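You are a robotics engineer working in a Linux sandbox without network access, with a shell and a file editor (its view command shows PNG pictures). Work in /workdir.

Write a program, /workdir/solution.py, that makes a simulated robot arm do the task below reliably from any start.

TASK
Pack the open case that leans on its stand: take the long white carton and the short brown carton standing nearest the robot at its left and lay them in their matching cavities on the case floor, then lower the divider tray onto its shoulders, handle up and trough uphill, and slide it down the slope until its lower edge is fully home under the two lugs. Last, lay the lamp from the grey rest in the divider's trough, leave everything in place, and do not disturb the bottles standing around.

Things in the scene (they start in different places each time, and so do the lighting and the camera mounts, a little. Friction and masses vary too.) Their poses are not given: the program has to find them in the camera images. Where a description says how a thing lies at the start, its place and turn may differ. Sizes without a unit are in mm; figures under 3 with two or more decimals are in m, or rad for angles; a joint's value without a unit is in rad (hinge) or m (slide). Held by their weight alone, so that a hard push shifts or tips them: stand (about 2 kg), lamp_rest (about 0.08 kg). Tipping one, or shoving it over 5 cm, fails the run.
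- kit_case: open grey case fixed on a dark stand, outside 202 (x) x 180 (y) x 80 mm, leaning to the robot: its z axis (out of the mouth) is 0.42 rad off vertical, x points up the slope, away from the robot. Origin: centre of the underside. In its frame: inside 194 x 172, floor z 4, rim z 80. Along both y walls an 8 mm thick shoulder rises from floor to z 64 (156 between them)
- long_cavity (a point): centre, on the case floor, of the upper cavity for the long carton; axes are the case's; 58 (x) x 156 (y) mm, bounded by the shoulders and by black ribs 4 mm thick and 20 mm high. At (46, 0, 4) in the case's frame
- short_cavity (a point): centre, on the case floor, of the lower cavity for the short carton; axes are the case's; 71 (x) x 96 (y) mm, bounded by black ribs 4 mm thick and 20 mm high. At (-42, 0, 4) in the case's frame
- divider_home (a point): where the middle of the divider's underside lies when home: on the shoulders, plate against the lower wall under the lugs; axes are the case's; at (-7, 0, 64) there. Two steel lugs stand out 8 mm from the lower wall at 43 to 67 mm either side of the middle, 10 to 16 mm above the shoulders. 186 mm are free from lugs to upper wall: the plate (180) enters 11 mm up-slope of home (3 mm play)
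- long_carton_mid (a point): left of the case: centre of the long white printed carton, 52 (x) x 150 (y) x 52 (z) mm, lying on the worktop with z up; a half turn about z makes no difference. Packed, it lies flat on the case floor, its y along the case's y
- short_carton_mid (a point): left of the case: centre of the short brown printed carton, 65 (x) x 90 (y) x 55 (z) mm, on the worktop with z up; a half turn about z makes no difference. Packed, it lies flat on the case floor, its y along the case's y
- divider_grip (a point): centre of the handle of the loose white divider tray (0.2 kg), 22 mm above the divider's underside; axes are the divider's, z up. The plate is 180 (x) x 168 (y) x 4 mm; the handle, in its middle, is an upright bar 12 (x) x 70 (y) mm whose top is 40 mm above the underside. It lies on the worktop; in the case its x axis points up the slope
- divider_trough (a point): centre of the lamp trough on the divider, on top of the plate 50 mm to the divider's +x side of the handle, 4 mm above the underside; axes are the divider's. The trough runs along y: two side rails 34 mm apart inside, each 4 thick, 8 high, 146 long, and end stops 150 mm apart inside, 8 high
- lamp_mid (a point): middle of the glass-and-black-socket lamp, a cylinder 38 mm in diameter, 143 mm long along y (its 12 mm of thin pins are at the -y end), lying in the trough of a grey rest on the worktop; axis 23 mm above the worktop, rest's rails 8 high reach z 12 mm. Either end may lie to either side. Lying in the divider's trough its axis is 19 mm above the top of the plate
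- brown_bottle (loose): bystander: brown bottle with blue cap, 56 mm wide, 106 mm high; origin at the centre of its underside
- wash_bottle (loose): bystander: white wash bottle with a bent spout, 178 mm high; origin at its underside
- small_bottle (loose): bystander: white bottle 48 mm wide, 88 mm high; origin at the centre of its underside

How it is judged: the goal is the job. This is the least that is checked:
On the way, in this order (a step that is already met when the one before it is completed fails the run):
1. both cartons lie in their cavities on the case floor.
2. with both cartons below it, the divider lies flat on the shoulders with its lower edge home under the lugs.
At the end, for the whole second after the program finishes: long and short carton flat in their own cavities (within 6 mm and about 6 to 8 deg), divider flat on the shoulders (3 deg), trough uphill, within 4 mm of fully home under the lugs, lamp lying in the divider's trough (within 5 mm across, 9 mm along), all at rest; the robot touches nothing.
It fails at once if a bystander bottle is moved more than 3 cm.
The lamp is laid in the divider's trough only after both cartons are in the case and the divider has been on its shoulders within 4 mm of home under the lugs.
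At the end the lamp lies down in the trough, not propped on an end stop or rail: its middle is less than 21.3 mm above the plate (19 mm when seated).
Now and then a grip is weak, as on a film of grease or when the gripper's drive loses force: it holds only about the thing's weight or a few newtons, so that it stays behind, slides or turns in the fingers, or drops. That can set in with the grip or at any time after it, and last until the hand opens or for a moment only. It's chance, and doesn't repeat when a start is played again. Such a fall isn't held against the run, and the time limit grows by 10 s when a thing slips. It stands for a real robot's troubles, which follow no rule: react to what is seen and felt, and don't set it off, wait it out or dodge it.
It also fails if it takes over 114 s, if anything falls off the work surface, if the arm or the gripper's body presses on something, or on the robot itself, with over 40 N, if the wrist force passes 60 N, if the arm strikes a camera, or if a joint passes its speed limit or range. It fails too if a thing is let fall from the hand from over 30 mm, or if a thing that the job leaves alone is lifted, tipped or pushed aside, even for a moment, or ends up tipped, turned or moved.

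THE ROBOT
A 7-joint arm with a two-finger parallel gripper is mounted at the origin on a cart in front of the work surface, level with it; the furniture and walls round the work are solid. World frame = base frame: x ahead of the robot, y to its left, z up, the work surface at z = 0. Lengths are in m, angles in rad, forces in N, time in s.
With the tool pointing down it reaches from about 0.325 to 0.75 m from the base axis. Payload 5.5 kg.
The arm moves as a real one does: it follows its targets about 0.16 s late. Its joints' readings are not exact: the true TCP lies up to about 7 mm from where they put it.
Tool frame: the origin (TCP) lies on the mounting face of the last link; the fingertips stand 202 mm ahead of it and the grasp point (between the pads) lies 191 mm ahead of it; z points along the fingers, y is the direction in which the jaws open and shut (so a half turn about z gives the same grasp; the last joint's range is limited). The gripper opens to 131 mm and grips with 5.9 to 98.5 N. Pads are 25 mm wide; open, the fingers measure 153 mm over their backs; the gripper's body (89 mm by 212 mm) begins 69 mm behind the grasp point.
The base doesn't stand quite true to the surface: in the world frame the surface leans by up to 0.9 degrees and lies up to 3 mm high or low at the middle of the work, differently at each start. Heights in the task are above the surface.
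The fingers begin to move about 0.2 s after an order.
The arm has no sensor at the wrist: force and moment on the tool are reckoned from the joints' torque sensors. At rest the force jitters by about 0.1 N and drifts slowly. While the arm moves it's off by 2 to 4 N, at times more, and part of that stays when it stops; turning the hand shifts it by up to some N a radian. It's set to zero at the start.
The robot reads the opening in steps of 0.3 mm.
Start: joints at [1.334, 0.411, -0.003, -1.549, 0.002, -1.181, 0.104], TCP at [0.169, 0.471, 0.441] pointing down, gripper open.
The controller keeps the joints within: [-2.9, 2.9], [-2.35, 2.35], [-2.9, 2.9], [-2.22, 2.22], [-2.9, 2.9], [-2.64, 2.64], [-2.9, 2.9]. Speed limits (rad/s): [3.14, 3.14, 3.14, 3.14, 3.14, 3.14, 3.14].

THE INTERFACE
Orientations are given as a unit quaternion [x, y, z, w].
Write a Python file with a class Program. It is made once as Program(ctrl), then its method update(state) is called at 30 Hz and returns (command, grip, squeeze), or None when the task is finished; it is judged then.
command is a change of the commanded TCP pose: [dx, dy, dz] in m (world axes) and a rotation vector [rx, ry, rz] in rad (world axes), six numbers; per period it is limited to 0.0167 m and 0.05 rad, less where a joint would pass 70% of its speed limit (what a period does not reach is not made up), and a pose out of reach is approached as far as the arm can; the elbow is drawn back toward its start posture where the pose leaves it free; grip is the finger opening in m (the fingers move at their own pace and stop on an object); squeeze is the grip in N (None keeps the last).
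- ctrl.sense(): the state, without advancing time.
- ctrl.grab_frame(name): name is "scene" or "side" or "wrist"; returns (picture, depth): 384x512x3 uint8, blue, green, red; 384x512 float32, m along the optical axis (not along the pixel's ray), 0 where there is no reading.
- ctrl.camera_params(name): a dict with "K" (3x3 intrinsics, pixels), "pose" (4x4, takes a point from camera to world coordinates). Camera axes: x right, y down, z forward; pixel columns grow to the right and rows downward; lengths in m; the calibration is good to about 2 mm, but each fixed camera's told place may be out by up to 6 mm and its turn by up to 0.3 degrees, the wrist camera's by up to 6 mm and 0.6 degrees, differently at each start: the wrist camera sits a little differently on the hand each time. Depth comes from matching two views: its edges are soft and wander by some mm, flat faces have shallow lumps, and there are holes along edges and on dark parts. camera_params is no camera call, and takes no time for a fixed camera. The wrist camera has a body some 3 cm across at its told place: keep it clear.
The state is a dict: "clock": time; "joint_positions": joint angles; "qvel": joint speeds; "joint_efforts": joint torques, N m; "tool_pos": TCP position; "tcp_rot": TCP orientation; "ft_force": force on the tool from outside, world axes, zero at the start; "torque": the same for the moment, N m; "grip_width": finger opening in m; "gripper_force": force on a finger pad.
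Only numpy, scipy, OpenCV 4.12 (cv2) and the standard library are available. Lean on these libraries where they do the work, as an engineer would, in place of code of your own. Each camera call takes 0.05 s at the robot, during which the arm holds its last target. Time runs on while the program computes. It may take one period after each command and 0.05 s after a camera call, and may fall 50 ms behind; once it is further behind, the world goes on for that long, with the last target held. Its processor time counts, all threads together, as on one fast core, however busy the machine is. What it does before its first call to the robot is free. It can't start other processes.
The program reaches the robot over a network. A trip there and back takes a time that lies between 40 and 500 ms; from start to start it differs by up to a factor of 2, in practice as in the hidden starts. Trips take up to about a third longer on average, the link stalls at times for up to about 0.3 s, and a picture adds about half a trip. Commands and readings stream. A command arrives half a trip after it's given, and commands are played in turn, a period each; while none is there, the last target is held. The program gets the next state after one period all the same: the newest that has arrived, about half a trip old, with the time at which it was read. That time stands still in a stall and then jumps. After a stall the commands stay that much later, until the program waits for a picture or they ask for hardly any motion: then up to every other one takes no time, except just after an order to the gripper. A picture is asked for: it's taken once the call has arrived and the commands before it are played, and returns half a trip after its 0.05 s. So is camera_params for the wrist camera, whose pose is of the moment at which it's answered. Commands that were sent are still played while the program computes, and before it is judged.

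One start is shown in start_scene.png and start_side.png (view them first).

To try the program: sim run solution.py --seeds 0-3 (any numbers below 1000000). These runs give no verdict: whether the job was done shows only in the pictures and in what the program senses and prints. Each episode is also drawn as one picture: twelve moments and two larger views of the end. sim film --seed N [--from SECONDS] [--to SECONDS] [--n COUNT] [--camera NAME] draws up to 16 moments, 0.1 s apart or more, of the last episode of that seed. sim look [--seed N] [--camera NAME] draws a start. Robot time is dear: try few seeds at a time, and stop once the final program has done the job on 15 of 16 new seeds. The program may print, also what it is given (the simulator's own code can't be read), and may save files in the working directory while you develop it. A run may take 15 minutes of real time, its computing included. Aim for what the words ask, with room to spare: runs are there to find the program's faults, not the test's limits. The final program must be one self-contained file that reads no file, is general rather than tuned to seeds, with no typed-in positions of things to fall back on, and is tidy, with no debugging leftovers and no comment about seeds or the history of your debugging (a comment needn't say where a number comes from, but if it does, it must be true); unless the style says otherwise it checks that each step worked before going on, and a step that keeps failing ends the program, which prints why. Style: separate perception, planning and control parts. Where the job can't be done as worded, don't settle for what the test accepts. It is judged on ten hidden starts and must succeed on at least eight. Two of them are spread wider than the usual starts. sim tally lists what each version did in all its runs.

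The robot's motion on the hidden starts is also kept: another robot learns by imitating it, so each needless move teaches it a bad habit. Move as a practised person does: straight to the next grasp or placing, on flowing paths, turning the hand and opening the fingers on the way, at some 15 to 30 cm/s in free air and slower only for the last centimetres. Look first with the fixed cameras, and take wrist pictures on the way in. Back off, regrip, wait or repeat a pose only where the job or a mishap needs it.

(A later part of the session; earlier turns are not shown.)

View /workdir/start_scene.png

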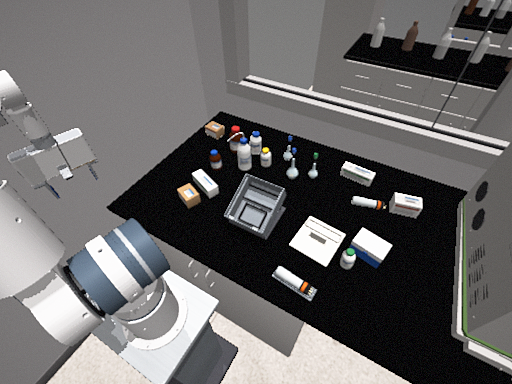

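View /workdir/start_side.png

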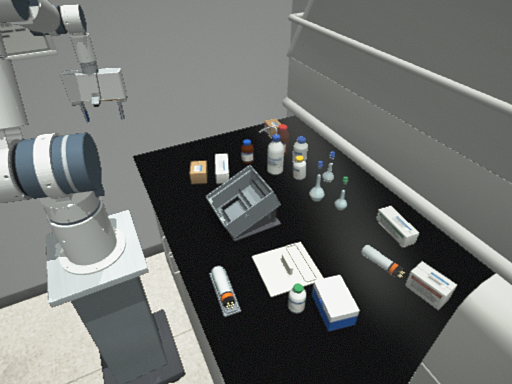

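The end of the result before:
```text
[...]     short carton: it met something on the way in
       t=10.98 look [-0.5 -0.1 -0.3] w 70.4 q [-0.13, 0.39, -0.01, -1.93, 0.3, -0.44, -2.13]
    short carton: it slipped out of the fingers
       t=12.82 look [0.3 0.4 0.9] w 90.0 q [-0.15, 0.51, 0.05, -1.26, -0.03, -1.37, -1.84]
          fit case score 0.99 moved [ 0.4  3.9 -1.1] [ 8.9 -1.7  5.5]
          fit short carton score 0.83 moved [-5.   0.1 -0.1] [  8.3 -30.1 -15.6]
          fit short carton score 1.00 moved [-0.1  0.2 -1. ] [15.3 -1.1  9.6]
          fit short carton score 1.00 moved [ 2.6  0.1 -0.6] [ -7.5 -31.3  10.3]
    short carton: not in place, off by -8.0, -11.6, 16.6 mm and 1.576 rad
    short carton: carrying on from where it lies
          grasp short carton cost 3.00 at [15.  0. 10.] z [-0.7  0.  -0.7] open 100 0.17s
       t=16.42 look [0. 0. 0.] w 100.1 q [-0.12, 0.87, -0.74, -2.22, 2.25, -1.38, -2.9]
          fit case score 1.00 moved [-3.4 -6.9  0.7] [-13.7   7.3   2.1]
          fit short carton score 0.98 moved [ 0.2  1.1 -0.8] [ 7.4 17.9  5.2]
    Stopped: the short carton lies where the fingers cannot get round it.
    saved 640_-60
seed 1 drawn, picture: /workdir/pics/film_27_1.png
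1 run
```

```bash
cd /workdir && python3 dev/show.py 573_76 5,6,7,8,9,12
```

View /workdir/pics/a.png

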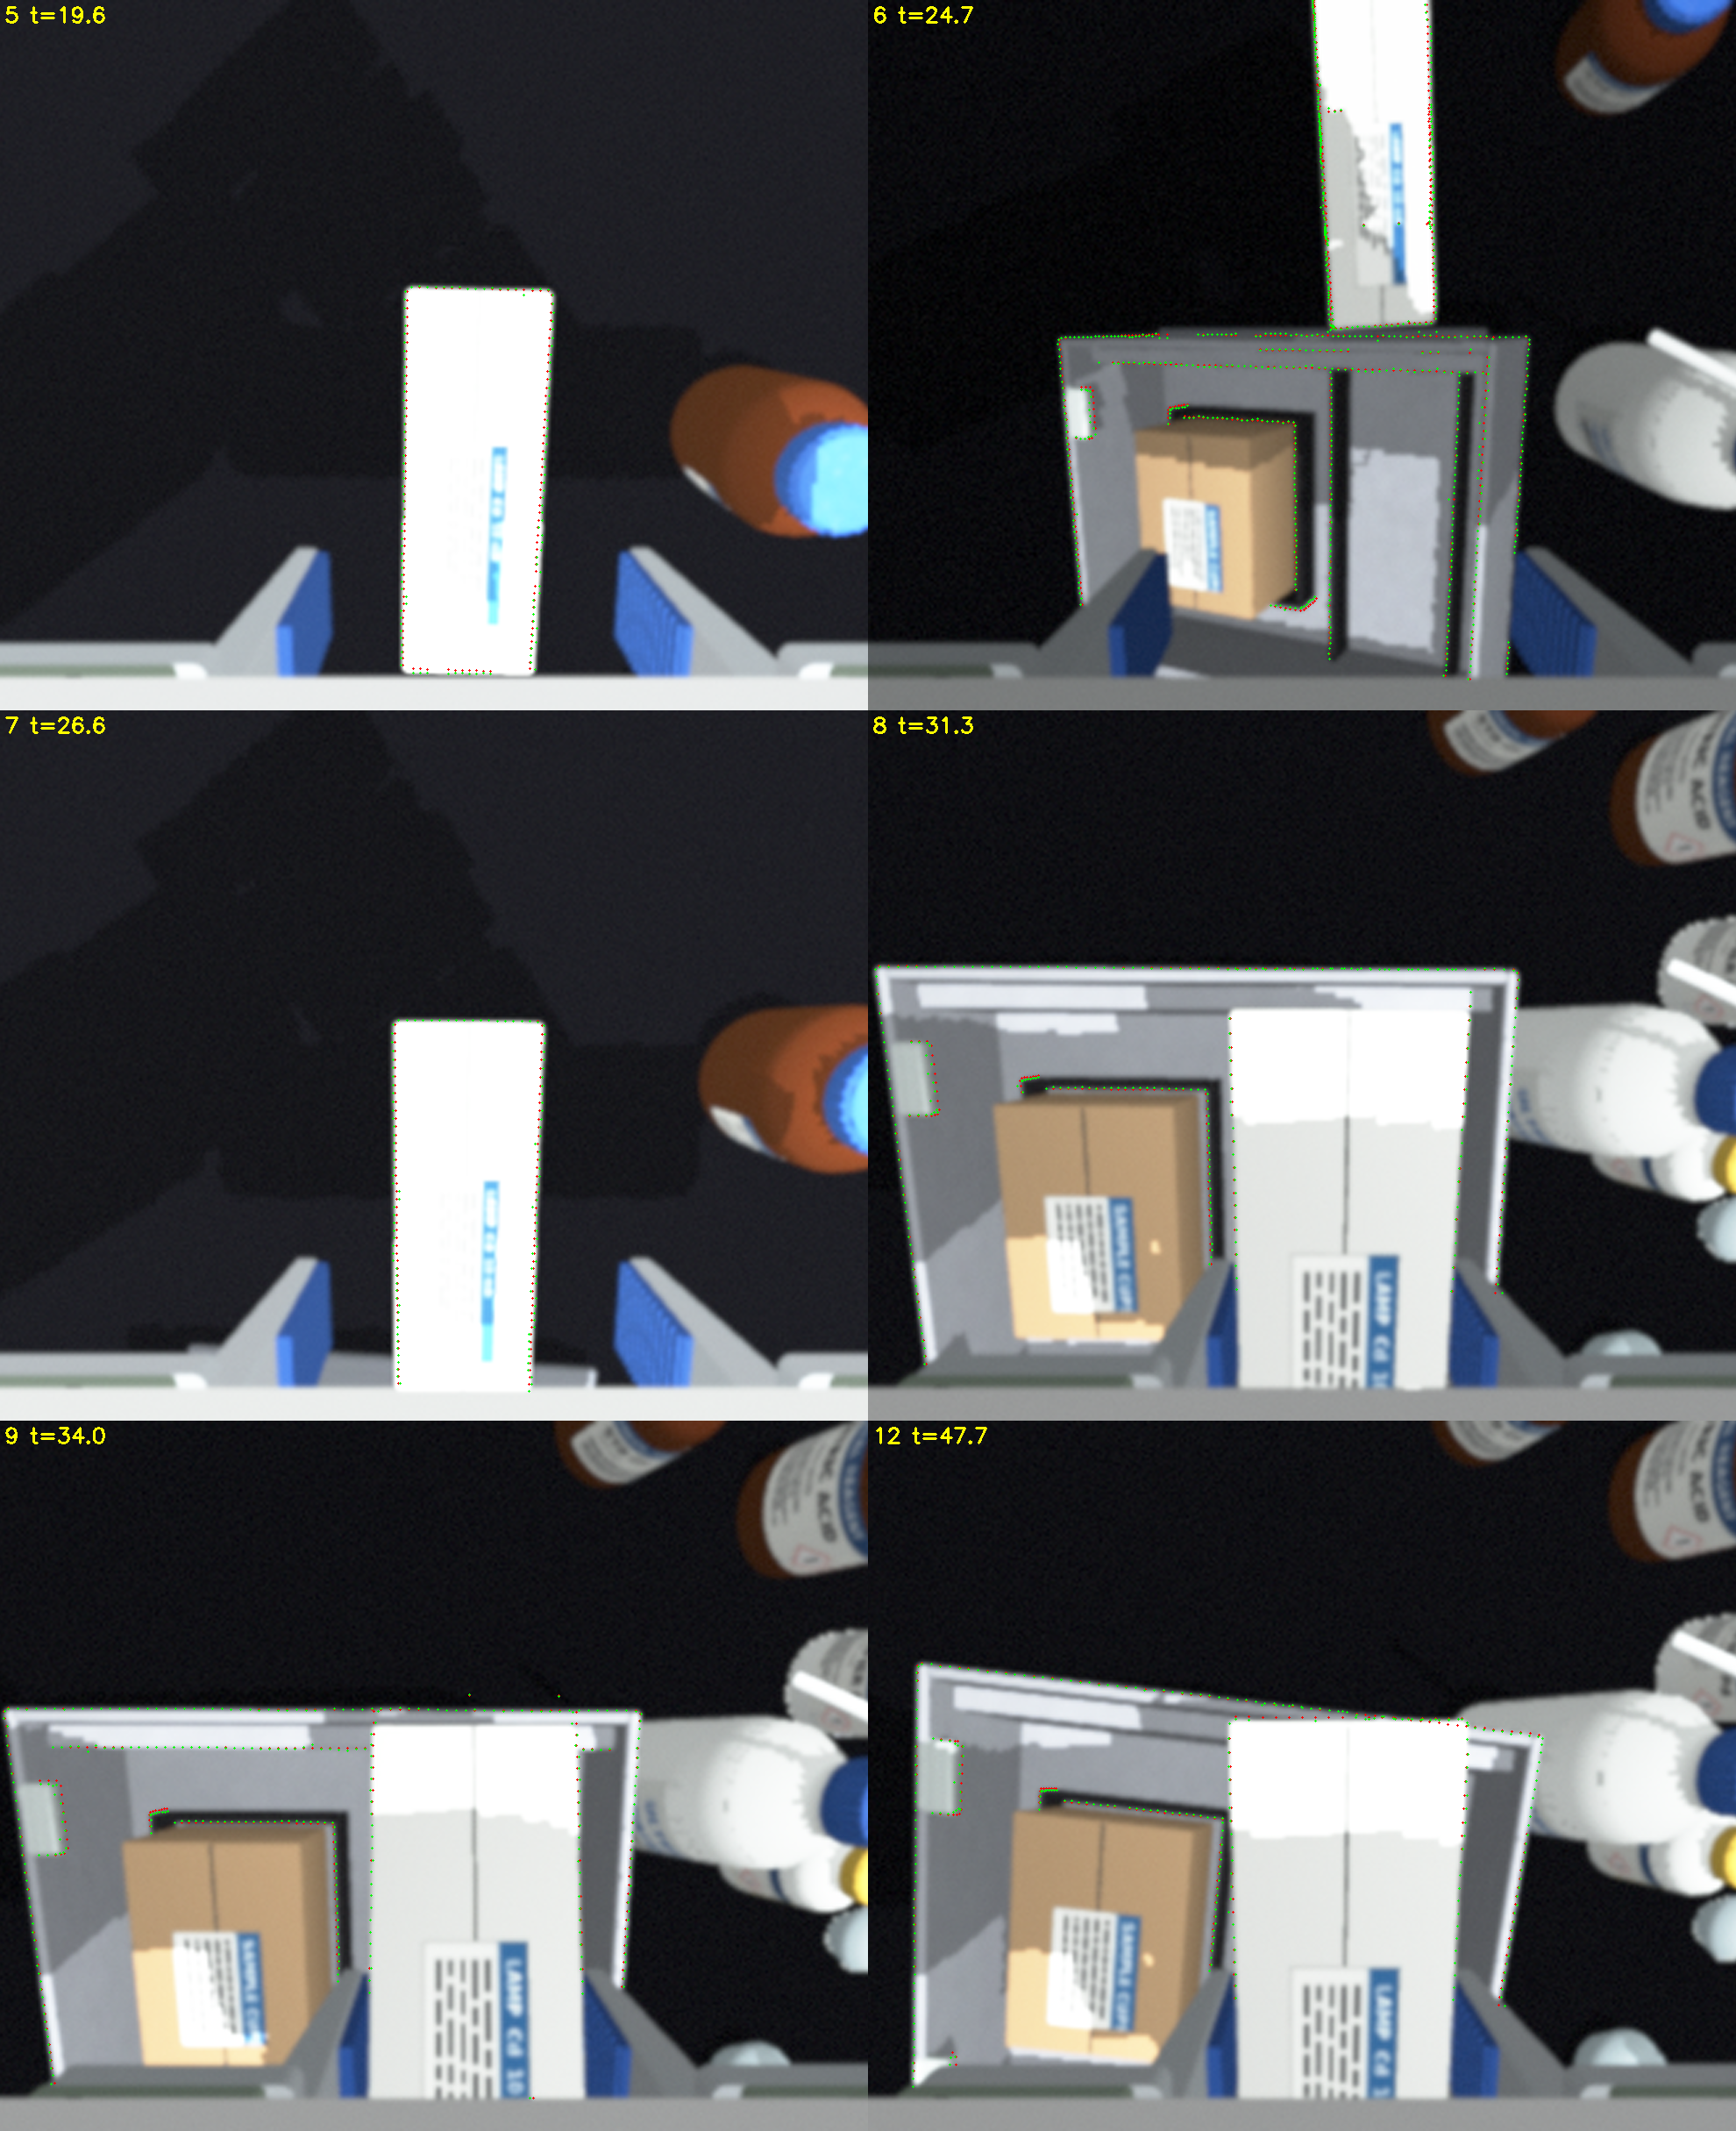

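```bash
cd /workdir && cp data/run_573_76.pkl data/run_dropA12.pkl; cp data/run_640_-60.pkl data/run_dropB1.pkl; cat > dev/t14.py <<'E'
import pickle,sys
exec(open('solution.py').read())
np.set_printoptions(precision=1,suppress=True,linewidth=200)
R=pickle.load(open('data/run_dropA12.pkl','rb'));out=[]
for j in (7,8,9,12):
    im,dp,K,P,H,st=R['views'][j];v=View(im,dp,K,P,nearest=.11);v.keep(~on_hand(apply(inv(H),v.points),st['grip_width']))
    _,n,g,p,s=[f for f in R['fits'] if f[0]==j][0]
    L=apply(inv(g),v.points);m=LONG_CARTON.in_bounds(L,.018);print(j,'eye',apply(inv(g),v.eye)*1000,'range',L[m].min(0)*1000,L[m].max(0)*1000)
    for k in range(1,11):
        q=fit_pose(LONG_CARTON,g,[v],v.standing(),FINE[:k],contour=True);print('  ',k,(inv(g)@q)[:3,3]*1000,g[:3,:3].T@rotation_between(g,q)*1000)
    d=cv2.applyColorMap(np.clip((dp-.12)/.25*255,0,255).astype(np.uint8),cv2.COLORMAP_TURBO);d[dp==0]=0
    out.append(cv2.resize(np.hstack([im[:270,90:420],d[:270,90:420]]),None,fx=1.5,fy=1.5))
cv2.imwrite('pics/a.png',np.vstack([np.hstack(out[:2]),np.hstack(out[2:])]))
E
python3 dev/t14.py
```

View /workdir/pics/a.png

```text
7 eye [  7.3 -68.4 285.6] range [-44.  -92.5 -29.8] [44.  90.5 28.5]
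   1 [ 0.4  0.  -0.4] [ 4.8 -7.5  1.8]
   2 [-0.1 -0.  -0.4] [ 4.8 -7.6 -1.1]
   3 [-0.1 -0.  -0.4] [ 4.8 -7.5 -1.1]
   4 [-0.9  2.1 -0.3] [ 5.1 -2.7 -4.6]
   5 [-1.1  2.3 -0.3] [ 5.3 -1.5 -5.8]
   6 [-1.1  2.2 -0.3] [ 5.  -2.3 -4.5]
   7 [-1.1  2.3 -0.3] [ 5.  -2.1 -4.3]
   8 [-1.1  2.3 -0.3] [ 4.7 -2.9 -4.5]
   9 [-1.1  2.3 -0.3] [ 4.3 -3.9 -3.1]
   10 [-1.1  2.3 -0.3] [ 4.  -4.3 -2.4]
8 eye [  7.8 -68.  189. ] range [-24.8 -72.1  23.4] [24.7 17.  29.7]
   1 [-0. -0.  0.] [-25.2  -3.    0. ]
   2 [ 0. -0.  0.] [-25.4  -3.    0. ]
   3 [ 0. -0.  0.] [-25.4  -3.    0. ]
   4 [-0.1 -2.8  0.1] [-25.7  -2.3  -1.9]
   5 [ 0.2 -5.3  0.2] [-25.7  -3.1  -8.4]
   6 [ 0.1 -7.1  0.2] [-25.9  -2.6  -4.8]
   7 [-0.  -7.1  0.2] [-26.   -2.9  -3.3]
   8 [ 0.  -7.1  0.2] [-26.   -2.9  -3.5]
   9 [-0.  -7.1  0.2] [-26.   -2.9  -3.5]
   10 [ 0.  -7.1  0.2] [-26.   -3.   -3.8]
9 eye [  8.7 -65.2 187.3] range [-24.4 -64.4  -3.8] [25.1 20.  33.8]
   1 [-0.  -0.  -1.4] [411.3   2.7  -0. ]
   2 [-0.   0.8 -3.3] [398.    2.2  -0.1]
   3 [-0.   0.8 -3.3] [397.8   2.2  -0.1]
   4 [ 0.1  3.4 -2.2] [397.7   2.6  -0. ]
   5 [-0.1  4.5 -1.7] [397.5   1.8   6.8]
   6 [-0.1  4.9 -1.6] [397.5   0.5   5.5]
   7 [ 0.   4.9 -1.6] [397.3   1.1   2.2]
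   8 [-0.   5.8 -1.2] [397.1   1.8   2.5]
   9 [-0.   6.3 -1. ] [396.9   1.6   3. ]
   10 [ 0.   6.3 -1. ] [396.9   1.6   2. ]
12 eye [  7.8 -68.  189. ] range [-24.6 -71.6  25.5] [24.8 16.  30.3]
   1 [-0. -0.  2.] [ 4.4 -2.9 -0. ]
   2 [-0. -0.  2.] [ 4.4 -3.  -0. ]
   3 [-0. -0.  2.] [ 4.4 -3.  -0. ]
   4 [0.7 0.2 2.1] [  4.4  -2.9 -12. ]
   5 [0.9 0.5 2. ] [  4.   -2.9 -17.6]
   6 [1.2 0.6 2.1] [  3.9  -2.6 -22. ]
   7 [0.8 0.6 2. ] [  3.6  -2.7 -15.7]
   8 [0.5 0.9 2. ] [ 3.8 -2.7 -9.2]
   9 [0.3 1.2 2. ] [ 3.7 -2.6 -5.9]
   10 [0.2 1.6 2. ] [ 3.6 -2.4 -3.5]
```

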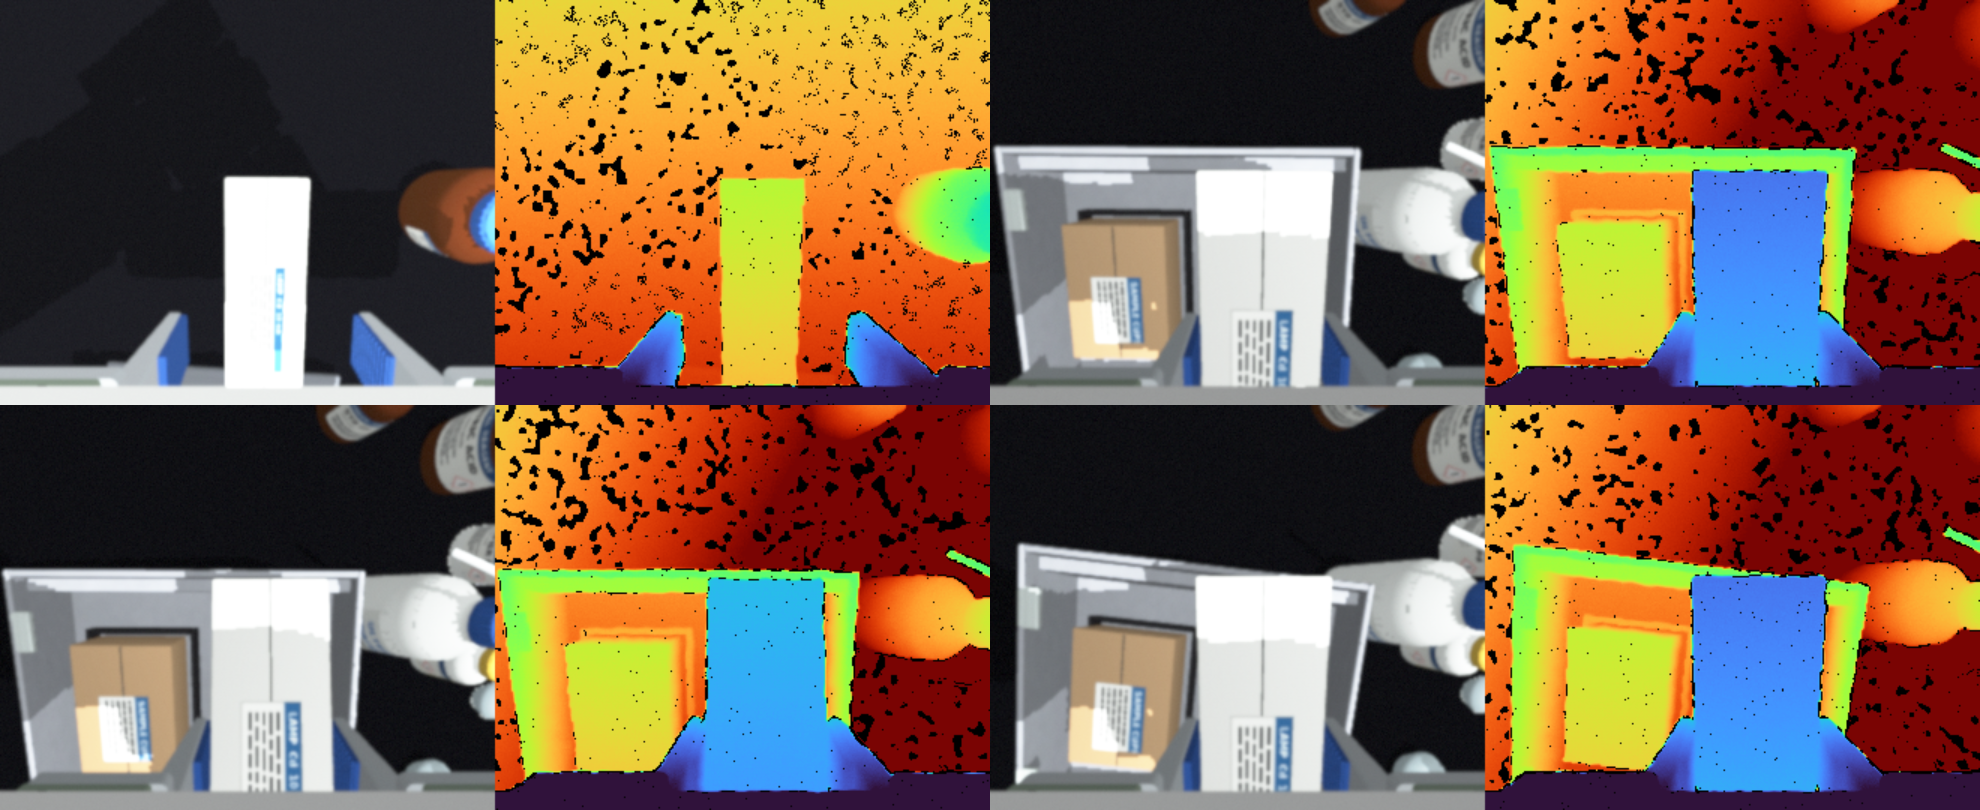

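```bash
cd /workdir && cat > dev/t15.py <<'E'
import pickle,sys
exec(open('solution.py').read())
np.set_printoptions(precision=1,suppress=True,linewidth=200)
R=pickle.load(open('data/run_dropA12.pkl','rb'));out=[]
for j in (8,9):
    im,dp,K,P,H,st=R['views'][j];v=View(im,dp,K,P,nearest=.11);v.keep(~on_hand(apply(inv(H),v.points),st['grip_width']))
    _,n,g,p,s=[f for f in R['fits'] if f[0]==j][0]
    q=fit_pose(LONG_CARTON,g,[v],v.standing(),FINE[:3],contour=True)
    e,u,r=match_outline(LONG_CARTON,q,v,.008);m=e[:,1]<-.074
    print(np.c_[e[m]*1000,u[m],r[m]*1000][::3])
    off=np.arange(-9,9.1,1)*MM;pr=apply(q,e[m][:,None]+off[:,None]*u[m][:,None]);print((v.behind(pr)*1000)[::4])
E
python3 dev/t15.py
```

```text
[[ 24.6 -75.   26.    0.   -1.    0.    7. ]
 [ 15.9 -75.   26.    0.   -1.    0.    7. ]
 [  7.2 -75.   26.    0.   -1.    0.    7. ]
 [ -1.4 -75.   26.    0.   -1.    0.    7. ]
 [-10.1 -75.   26.    0.   -1.    0.    7. ]
 [-18.8 -75.   26.    0.   -1.    0.    3. ]]
[[ -0.3   0.1  -0.4  -0.9   0.3  -1.2   7.3  12.4   nan  86.8  88.3  86.5  84.9  72.7  71.5  71.2   nan 201.3 200.8]
 [  1.3  -0.4  -0.9   nan   0.1  -1.4   0.3  27.2  75.3  86.8  86.4  85.4  85.5  74.1  71.2  71.6   nan 213.  212.4]
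 [ -1.1   0.3   0.3   0.7  -0.5  -0.1  -0.8   0.6   nan  85.7  86.2  85.5  84.3  79.5  71.   70.4   nan 223.7   nan]
 [  0.9   0.5  -0.    0.3   0.2   0.2   0.2   6.    nan  85.4  86.2  86.6  84.   79.5  70.6  70.8   nan 235.4 236. ]
 [  0.2   0.6   0.7   0.2   0.5  -0.    0.4   1.3   nan  85.6  84.1  84.8  84.2  81.1  71.3  69.7   nan 249.  247.7]]
[[-18.8 -75.   26.    0.   -0.9   0.4  -2.5]]
[[  nan 209.5 211.7   nan   nan   nan 209.6 209.7 208.8 209.4 209.2 207.9 207.8 210.3 208.8 208.8 209.3 208.  208.6]]
```

```bash
cd /workdir && cat > dev/edit3.py <<'E'
from ed import sub
sub('parts/1_model.py',
("def rolls(",'''def fallen_grasps(axis, *upright):
    """Plain grasps for a carton that has toppled about an axis, good only for fetching it out."""
    return [Grasp(turn(side * np.pi / 2 * axis) @ grasp.hand, grasp.width, grasp.cost + 6.0)
            for side in SIDES for family in upright for grasp in family]


def rolls('''),
("""             + edge_grasps(X, 65, 10, 27) + edge_grasps(Y, 90, 10, 15),
             aliases=rolls(0, np.pi), reversible=True)""",
"""             + edge_grasps(X, 65, 10, 27) + edge_grasps(Y, 90, 10, 15)
             + fallen_grasps(Y, grasps(X, 55, (18, 26)), grasps(Y, 90, (18, 26)))
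             + fallen_grasps(X, grasps(X, 65, (30,)), grasps(Y, 55, (30,))),
             aliases=rolls(0), reversible=True)"""),
)
sub('parts/2_perc.py',
('''    """For each profile across a contour, where its depth falls away; NaN if it does not."""
    drop = behind[:, -1:]
    before = np.mean(behind < drop / 2, axis=1)
    holes = np.mean(np.isnan(behind), axis=1)
    clean = (behind[:, 0] < 2 * MM) & (drop[:, 0] > 15 * MM) & (holes < 0.35)
    return np.where(clean, offsets[0] + np.ptp(offsets) * (before + holes / 2), np.nan)
''','''    """For each profile across a contour, where its depth first falls away; NaN if it does not."""
    farthest = np.fmax.accumulate(behind, axis=1)
    past = np.minimum(np.argmax(farthest > 10 * MM, axis=1) + 4, len(offsets) - 1)
    drop = np.take_along_axis(farthest, past[:, None], axis=1)
    last_on = np.max(np.where((farthest < drop / 2) & np.isfinite(behind), offsets, -1), axis=1)
    first_off = offsets[np.argmax(farthest >= drop / 2, axis=1)]
    clean = (behind[:, 0] < 3 * MM) & (drop[:, 0] > 15 * MM) & (first_off - last_on < 4 * MM)
    return np.where(clean, (last_on + first_off) / 2, np.nan)
'''),
('''                self.poses[item.name] = (lying(best[:3, 3], best[:3, 1], self.up_from(best))
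                                         if item is BULB else best)
                return True
        return False
''','''                self.poses[item.name] = self.right_way_up(item, best)
                return True
        return False

    def right_way_up(self, item, pose):
        """Of the poses that look alike, the likeliest: things topple down the case's slope."""
        up = self.up_from(pose)
        if item is BULB:
            return lying(pose[:3, 3], pose[:3, 1], up)
        top_down = pose[:3, 2] @ (up - 0.4 * self.poses["case"][:3, 0]) < 0
        return pose @ turn(np.pi * Y) if top_down and item is not TRAY else pose
'''),
('''        for tilt, sag in ((0, 0), (0, 14), (-0.4, 6), (0.4, 6), (-0.8, 6), (0.8, 6)):
            guess = hand @ turn(tilt * Y) @ shift(z=sag * MM) @ inv(grasp.hand)
            pose, score = self.fit(item.name, guess, view, points)
            actual = inv(pose) @ hand
            centred = abs((actual[:3, 3] - grasp.hand[:3, 3]) @ grasp.hand[:3, 1]) < 4 * MM
            if score >= CONFIRMED and centred and actual[:3, 1] @ grasp.hand[:3, 1] > 0.99:
                self.cloud = self.cloud[~explained(item.shape, pose, self.cloud, 8 * MM)]
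                view.keep(~explained(item.shape, pose, view.points, 5 * MM))
                return Grasp(actual, grasp.width, grasp.cost)
        return None
''','''        best, most = None, CONFIRMED
        for tilt, slide, sag in ((0, 0, 0), (0, 15, 0), (0, 0, 14), (-0.4, 15, 6), (0.4, 15, 6),
                                 (-0.8, 15, 6), (0.8, 15, 6)):
            guess = hand @ turn(tilt * Y) @ shift(slide * MM, 0, sag * MM) @ inv(grasp.hand)
            pose, score = self.fit(item.name, guess, view, points)
            actual = inv(pose) @ hand
            centred = abs((actual[:3, 3] - grasp.hand[:3, 3]) @ grasp.hand[:3, 1]) < 4 * MM
            if score > most and centred and actual[:3, 1] @ grasp.hand[:3, 1] > 0.99:
                best, most = pose, score
            if most > 0.96:
                break
        if best is None:
            return None
        self.cloud = self.cloud[~explained(item.shape, best, self.cloud, 8 * MM)]
        view.keep(~explained(item.shape, best, view.points, 5 * MM))
        return Grasp(inv(best) @ hand, grasp.width, grasp.cost)
'''),
)
sub('parts/3_plan.py',
('''    """The hand pose that puts a held item down upright where it lay at the start."""
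    hand = hand_for(item, scene.starts[item.name], grasp, near)
''','''    """The hand pose that puts a held item down where it lay at the start, upright if it can."""
    start = scene.starts[item.name]
    hand = hand_for(item, start, grasp, near)
    if hand[2, 2] > -0.4:
        hand = frame(start[:3, 3], near[:3, 1], -Z)
        underside = height_over(scene.worktop, apply(hand @ inv(grasp.hand), item.shape.edge)).min()
        hand = raised(hand, -underside * Z)
'''),
("        if slant < 0.9:","        if slant < (0.65 if scene.in_case(found) else 0.9):"),
)
sub('parts/4_ctrl.py',
("        yield from self.park(item, grasp, [])","        yield from self.park(item, grasp, [(raised(aim, 50 * MM * up), 0.12)])"),
)
E
PYTHONPATH=dev python3 dev/edit3.py && cat parts/[1-4]*.py > solution.py
cat > dev/refit2.py <<'E'
# refit every recorded fit from its guess and compare
import pickle,sys
exec(open('solution.py').read())
np.set_printoptions(precision=1,suppress=True,linewidth=200)
IT={i.name:i for i in ITEMS}
for tag in sys.argv[1:]:
    R=pickle.load(open(f'data/run_{tag}.pkl','rb'));print('==',tag)
    sc=Scene([View(*f) for f in R['fixed'][:2]])
    for j,(im,dp,K,P,H,st) in enumerate(R['views']):
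        v=View(im,dp,K,P,nearest=.11);v.keep(~on_hand(apply(inv(H),v.points),st['grip_width']));sc.take_in(v)
        F=[f for f in R['fits'] if f[0]==j];o=f'{j:2d}'
        if st['gripper_force']>3 and F:
            n,g=F[0][1:3];sc.forget(n);G=sc.measure_held(IT[n],H,Grasp(inv(g)@H,0,0),v);p0=[f for f in F if f[1]==n][-1][3];p=H@inv(G.hand)
            o+=f' HELD {n[:5]} {(inv(p0)@p)[:3,3]*1000} {angle_between(p0,p)*1000:.0f} s {agreement(SHAPES[n],p,v):.2f}';F=[f for f in F if f[1]!=n]
        for _,n,g,p0,s0 in F:
            if s0<.85: continue
            p,s=sc.fit(n,g,v,sc.points_for(n,v),NO_TURN if angle_between(g,p0)<1e-5 else ANY_TURN);sc.poses[n]=p
            o+=f' | {n[:5]} {(inv(p0)@p)[:3,3]*1000} {angle_between(p0,p)*1000:.0f} s {s0:.2f}>{s:.2f}'
        print(o)
E
python3 dev/refit2.py dropA12 595_-19 511_10 498_100
```

```text
== dropA12
 0 | short [-0.  0. -0.] 0 s 0.99>0.99
 1 | case [ 0.  -0.1  0.1] 1 s 1.00>1.00 | short [ 0.  0. -0.] 2 s 0.99>0.99 | short [ 0.   0.2 -0.5] 12 s 1.00>1.00 | short [ 0.  -0.  -4.3] 2 s 1.00>1.00
 2 | short [-0.  0.  0.] 2 s 0.98>0.98
 3 HELD short [0.  0.1 0. ] 3 s 0.99 | case [0. 0. 0.] 0 s 1.00>1.00
 4 | case [-0.  -0.   0.1] 1 s 0.99>0.99 | short [-0.  0.  0.] 1 s 0.99>0.99
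 5 | long  [-0.2 -0.1 -0. ] 7 s 0.99>0.99
 6 | case [-0.  -0.  -0.1] 0 s 1.00>1.00 | long  [ 0.1  0.1 -0. ] 4 s 1.00>1.00 | long  [0.  0.1 0.1] 4 s 1.00>1.00 | long  [ 0.1 -0.   0. ] 1 s 1.00>0.99
 7 | long  [ 0.1 -0.  -0. ] 4 s 0.98>0.97
 8 HELD long  [0.  8.4 0. ] 1 s 0.99 | case [0. 0. 0.] 1 s 0.99>0.98
 9 HELD long  [-0.   8.2  0. ] 1 s 0.99 | case [-0.  0. -0.] 0 s 0.99>0.99
Traceback (most recent call last):
  File "/workdir/dev/refit2.py", line 13, in <module>
    n,g=F[0][1:3];sc.forget(n);G=sc.measure_held(IT[n],H,Grasp(inv(g)@H,0,0),v);p0=[f for f in F if f[1]==n][-1][3];p=H@inv(G.hand)
                                                                                                                            ^^^^^^
AttributeError: 'NoneType' object has no attribute 'hand'
```

```bash
cd /workdir && PYTHONPATH=dev python3 - <<'E'
from ed import sub
sub('parts/2_perc.py',
('''        for tilt, slide, sag in ((0, 0, 0), (0, 15, 0), (0, 0, 14), (-0.4, 15, 6), (0.4, 15, 6),
                                 (-0.8, 15, 6), (0.8, 15, 6)):
''','''        for tilt, sag, slide in itertools.product((0, -0.4, 0.4, -0.8, 0.8), (0, 14), (0, 15)):
'''))
E
cat parts/[1-4]*.py > solution.py; python3 dev/refit2.py dropA12 595_-19 511_10 498_100 | tail -n +11
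```

```text
 9 HELD long  [-0.1  8.2  0. ] 3 s 0.99 | case [-0.  0. -0.] 0 s 0.99>0.99
10 HELD long  [ 0.   0.1 -0. ] 1 s 0.99 | case [-0.1  0.  -0.1] 1 s 0.99>0.99
11 | long  [ 0. -0. -0.] 7 s 0.99>0.99
12 HELD long  [-0.2  0.3  0. ] 5 s 0.97 | case [ 0. -0.  0.] 0 s 0.99>0.99
13 | case [ 0.1  0.1 -0.1] 2 s 0.99>0.99 | long  [ 0.1  0.  -0.1] 4 s 1.00>1.00
14 | divid [ 0. -0.  0.] 0 s 0.99>0.99
15 | divid [ 0. -0.  0.] 1 s 1.00>1.00
16 | divid [0. 0. 0.] 0 s 1.00>1.00
17 HELD divid [-0. -0. -0.] 0 s 0.99 | case [-0.2 -0.1  0.3] 0 s 0.99>0.98
18 | case [-1.  -5.4  0.8] 28 s 0.95>0.57 | divid [-0.  -0.1 -0. ] 2 s 0.99>1.00
19 | lamp [0.1 0.  0. ] 2 s 1.00>1.00
20 | lamp [ 0.   0.1 -0. ] 1 s 1.00>1.00
21
22 | lamp [-0.  0. -0.] 0 s 1.00>1.00
23 | lamp [0.  0.1 0. ] 0 s 1.00>1.00
24 HELD lamp [ 0. -0.  0.] 0 s 1.00 | case [-0. -0. -0.] 0 s 0.96>0.96
25 | case [ 0. -0.  0.] 1 s 0.97>0.97 | lamp [ 0. -0. -0.] 0 s 1.00>1.00
== 595_-19
 0 | short [ 0. -0. -0.] 2 s 0.99>0.99
 1 HELD short [-0.   0.1  0. ] 4 s 0.98 | case [ 0. -0.  0.] 0 s 1.00>1.00
 2 | case [ 0. -0. -0.] 0 s 0.99>0.99 | short [ 0. -0. -0.] 1 s 1.00>1.00
 3 | long  [-0. -0.  0.] 0 s 0.99>0.99
 4 HELD long  [-0. -0. -0.] 0 s 0.98 | case [ 0. -0. -0.] 0 s 0.99>0.99
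 5 | case [ 0.   0.  -0.1] 1 s 0.99>0.99 | long  [-0.  -0.2 -0. ] 1 s 0.99>0.99
 6 | divid [-0.  0.  0.] 0 s 1.00>1.00
 7 HELD divid [-0.  0. -0.] 0 s 0.97 | case [ 0. -0. -0.] 0 s 0.99>0.99
 8 | case [ 0.  -5.5 -0.1] 2 s 0.94>0.73 | divid [-0.  0.  0.] 1 s 0.99>0.99
 9 | lamp [-0.2 -0.   0. ] 3 s 1.00>1.00
10 HELD lamp [-0.1 -0.2 -0. ] 5 s 1.00 | case [-0. -0.  0.] 0 s 0.96>0.96
11 | case [ 0. -0.  0.] 0 s 0.98>0.97 | lamp [ 0.1  0.  -0. ] 1 s 1.00>1.00
== 511_10
 0 | short [-0.  0. -0.] 1 s 0.99>0.99
 1 HELD short [ 0.  -0.1  0.1] 4 s 1.00 | case [0. 0. 0.] 0 s 0.99>0.99
 2 | case [0. 0. 0.] 0 s 0.99>0.99 | short [ 0. -0.  0.] 2 s 0.99>0.99
 3 | long  [ 0.5 -0.  -0. ] 11 s 0.98>0.99
 4 HELD long  [ 0.  -0.  -0.1] 4 s 0.99 | case [-0. -0.  0.] 0 s 0.98>0.98
 5 | case [-0.   0.  -0.1] 1 s 0.99>0.99 | long  [-0.  0. -0.] 1 s 1.00>1.00
 6 | divid [-0. -0. -0.] 0 s 1.00>1.00
 7 HELD divid [-0.  0. -0.] 0 s 0.98 | case [ 0.  -0.1  0.1] 1 s 0.94>0.93
 8 | case [-0.9 -7.1  0.6] 23 s 0.91>0.57 | divid [-0.   8.2  0. ] 5 s 0.99>0.97
 9 | lamp [ 0.  0. -0.] 1 s 1.00>1.00
10 HELD lamp [ 0. -0.  0.] 1 s 1.00 | case [-0.   0.1 -0.1] 2 s 0.98>0.98
11 | case [ 0.  -7.6  0. ] 1 s 0.96>0.63 | lamp [-0.  0. -0.] 0 s 0.99>0.99
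== 498_100
 0 | short [-0.  0. -0.] 0 s 0.99>0.99
 1 HELD short [0.  0.1 0. ] 4 s 0.98 | case [ 0. -0. -0.] 0 s 0.99>0.99
 2 | case [-0. -0.  0.] 0 s 0.99>0.99 | short [0. 0. 0.] 1 s 1.00>1.00
 3 | long  [-0.1  0.  -0. ] 2 s 0.99>0.99
 4 HELD long  [ 0.1 -0.   0. ] 2 s 0.99 | case [ 0. -0.  0.] 0 s 0.99>0.99
 5 | case [-0.1 -0.  -0. ] 3 s 0.98>0.98 | long  [-0.  0. -0.] 0 s 1.00>1.00
 6 | divid [ 0.1  0.  -0. ] 2 s 1.00>1.00
 7 HELD divid [-0.  0. -0.] 0 s 0.98 | case [ 0. -0.  0.] 0 s 0.95>0.95
 8 | case [ -1.1 -11.5   0.8] 26 s 0.91>0.49 | divid [-0.  9.  0.] 1 s 0.99>0.97
 9 | lamp [-0.  0. -0.] 0 s 1.00>1.00
10 HELD lamp [ 0.1 -0.   0.1] 3 s 1.00 | case [-0.  0. -0.] 0 s 0.96>0.96
11 | case [-0.   0.  -0.1] 1 s 0.95>0.95 | lamp [-0.   0.   0.1] 0 s 1.00>1.00
```

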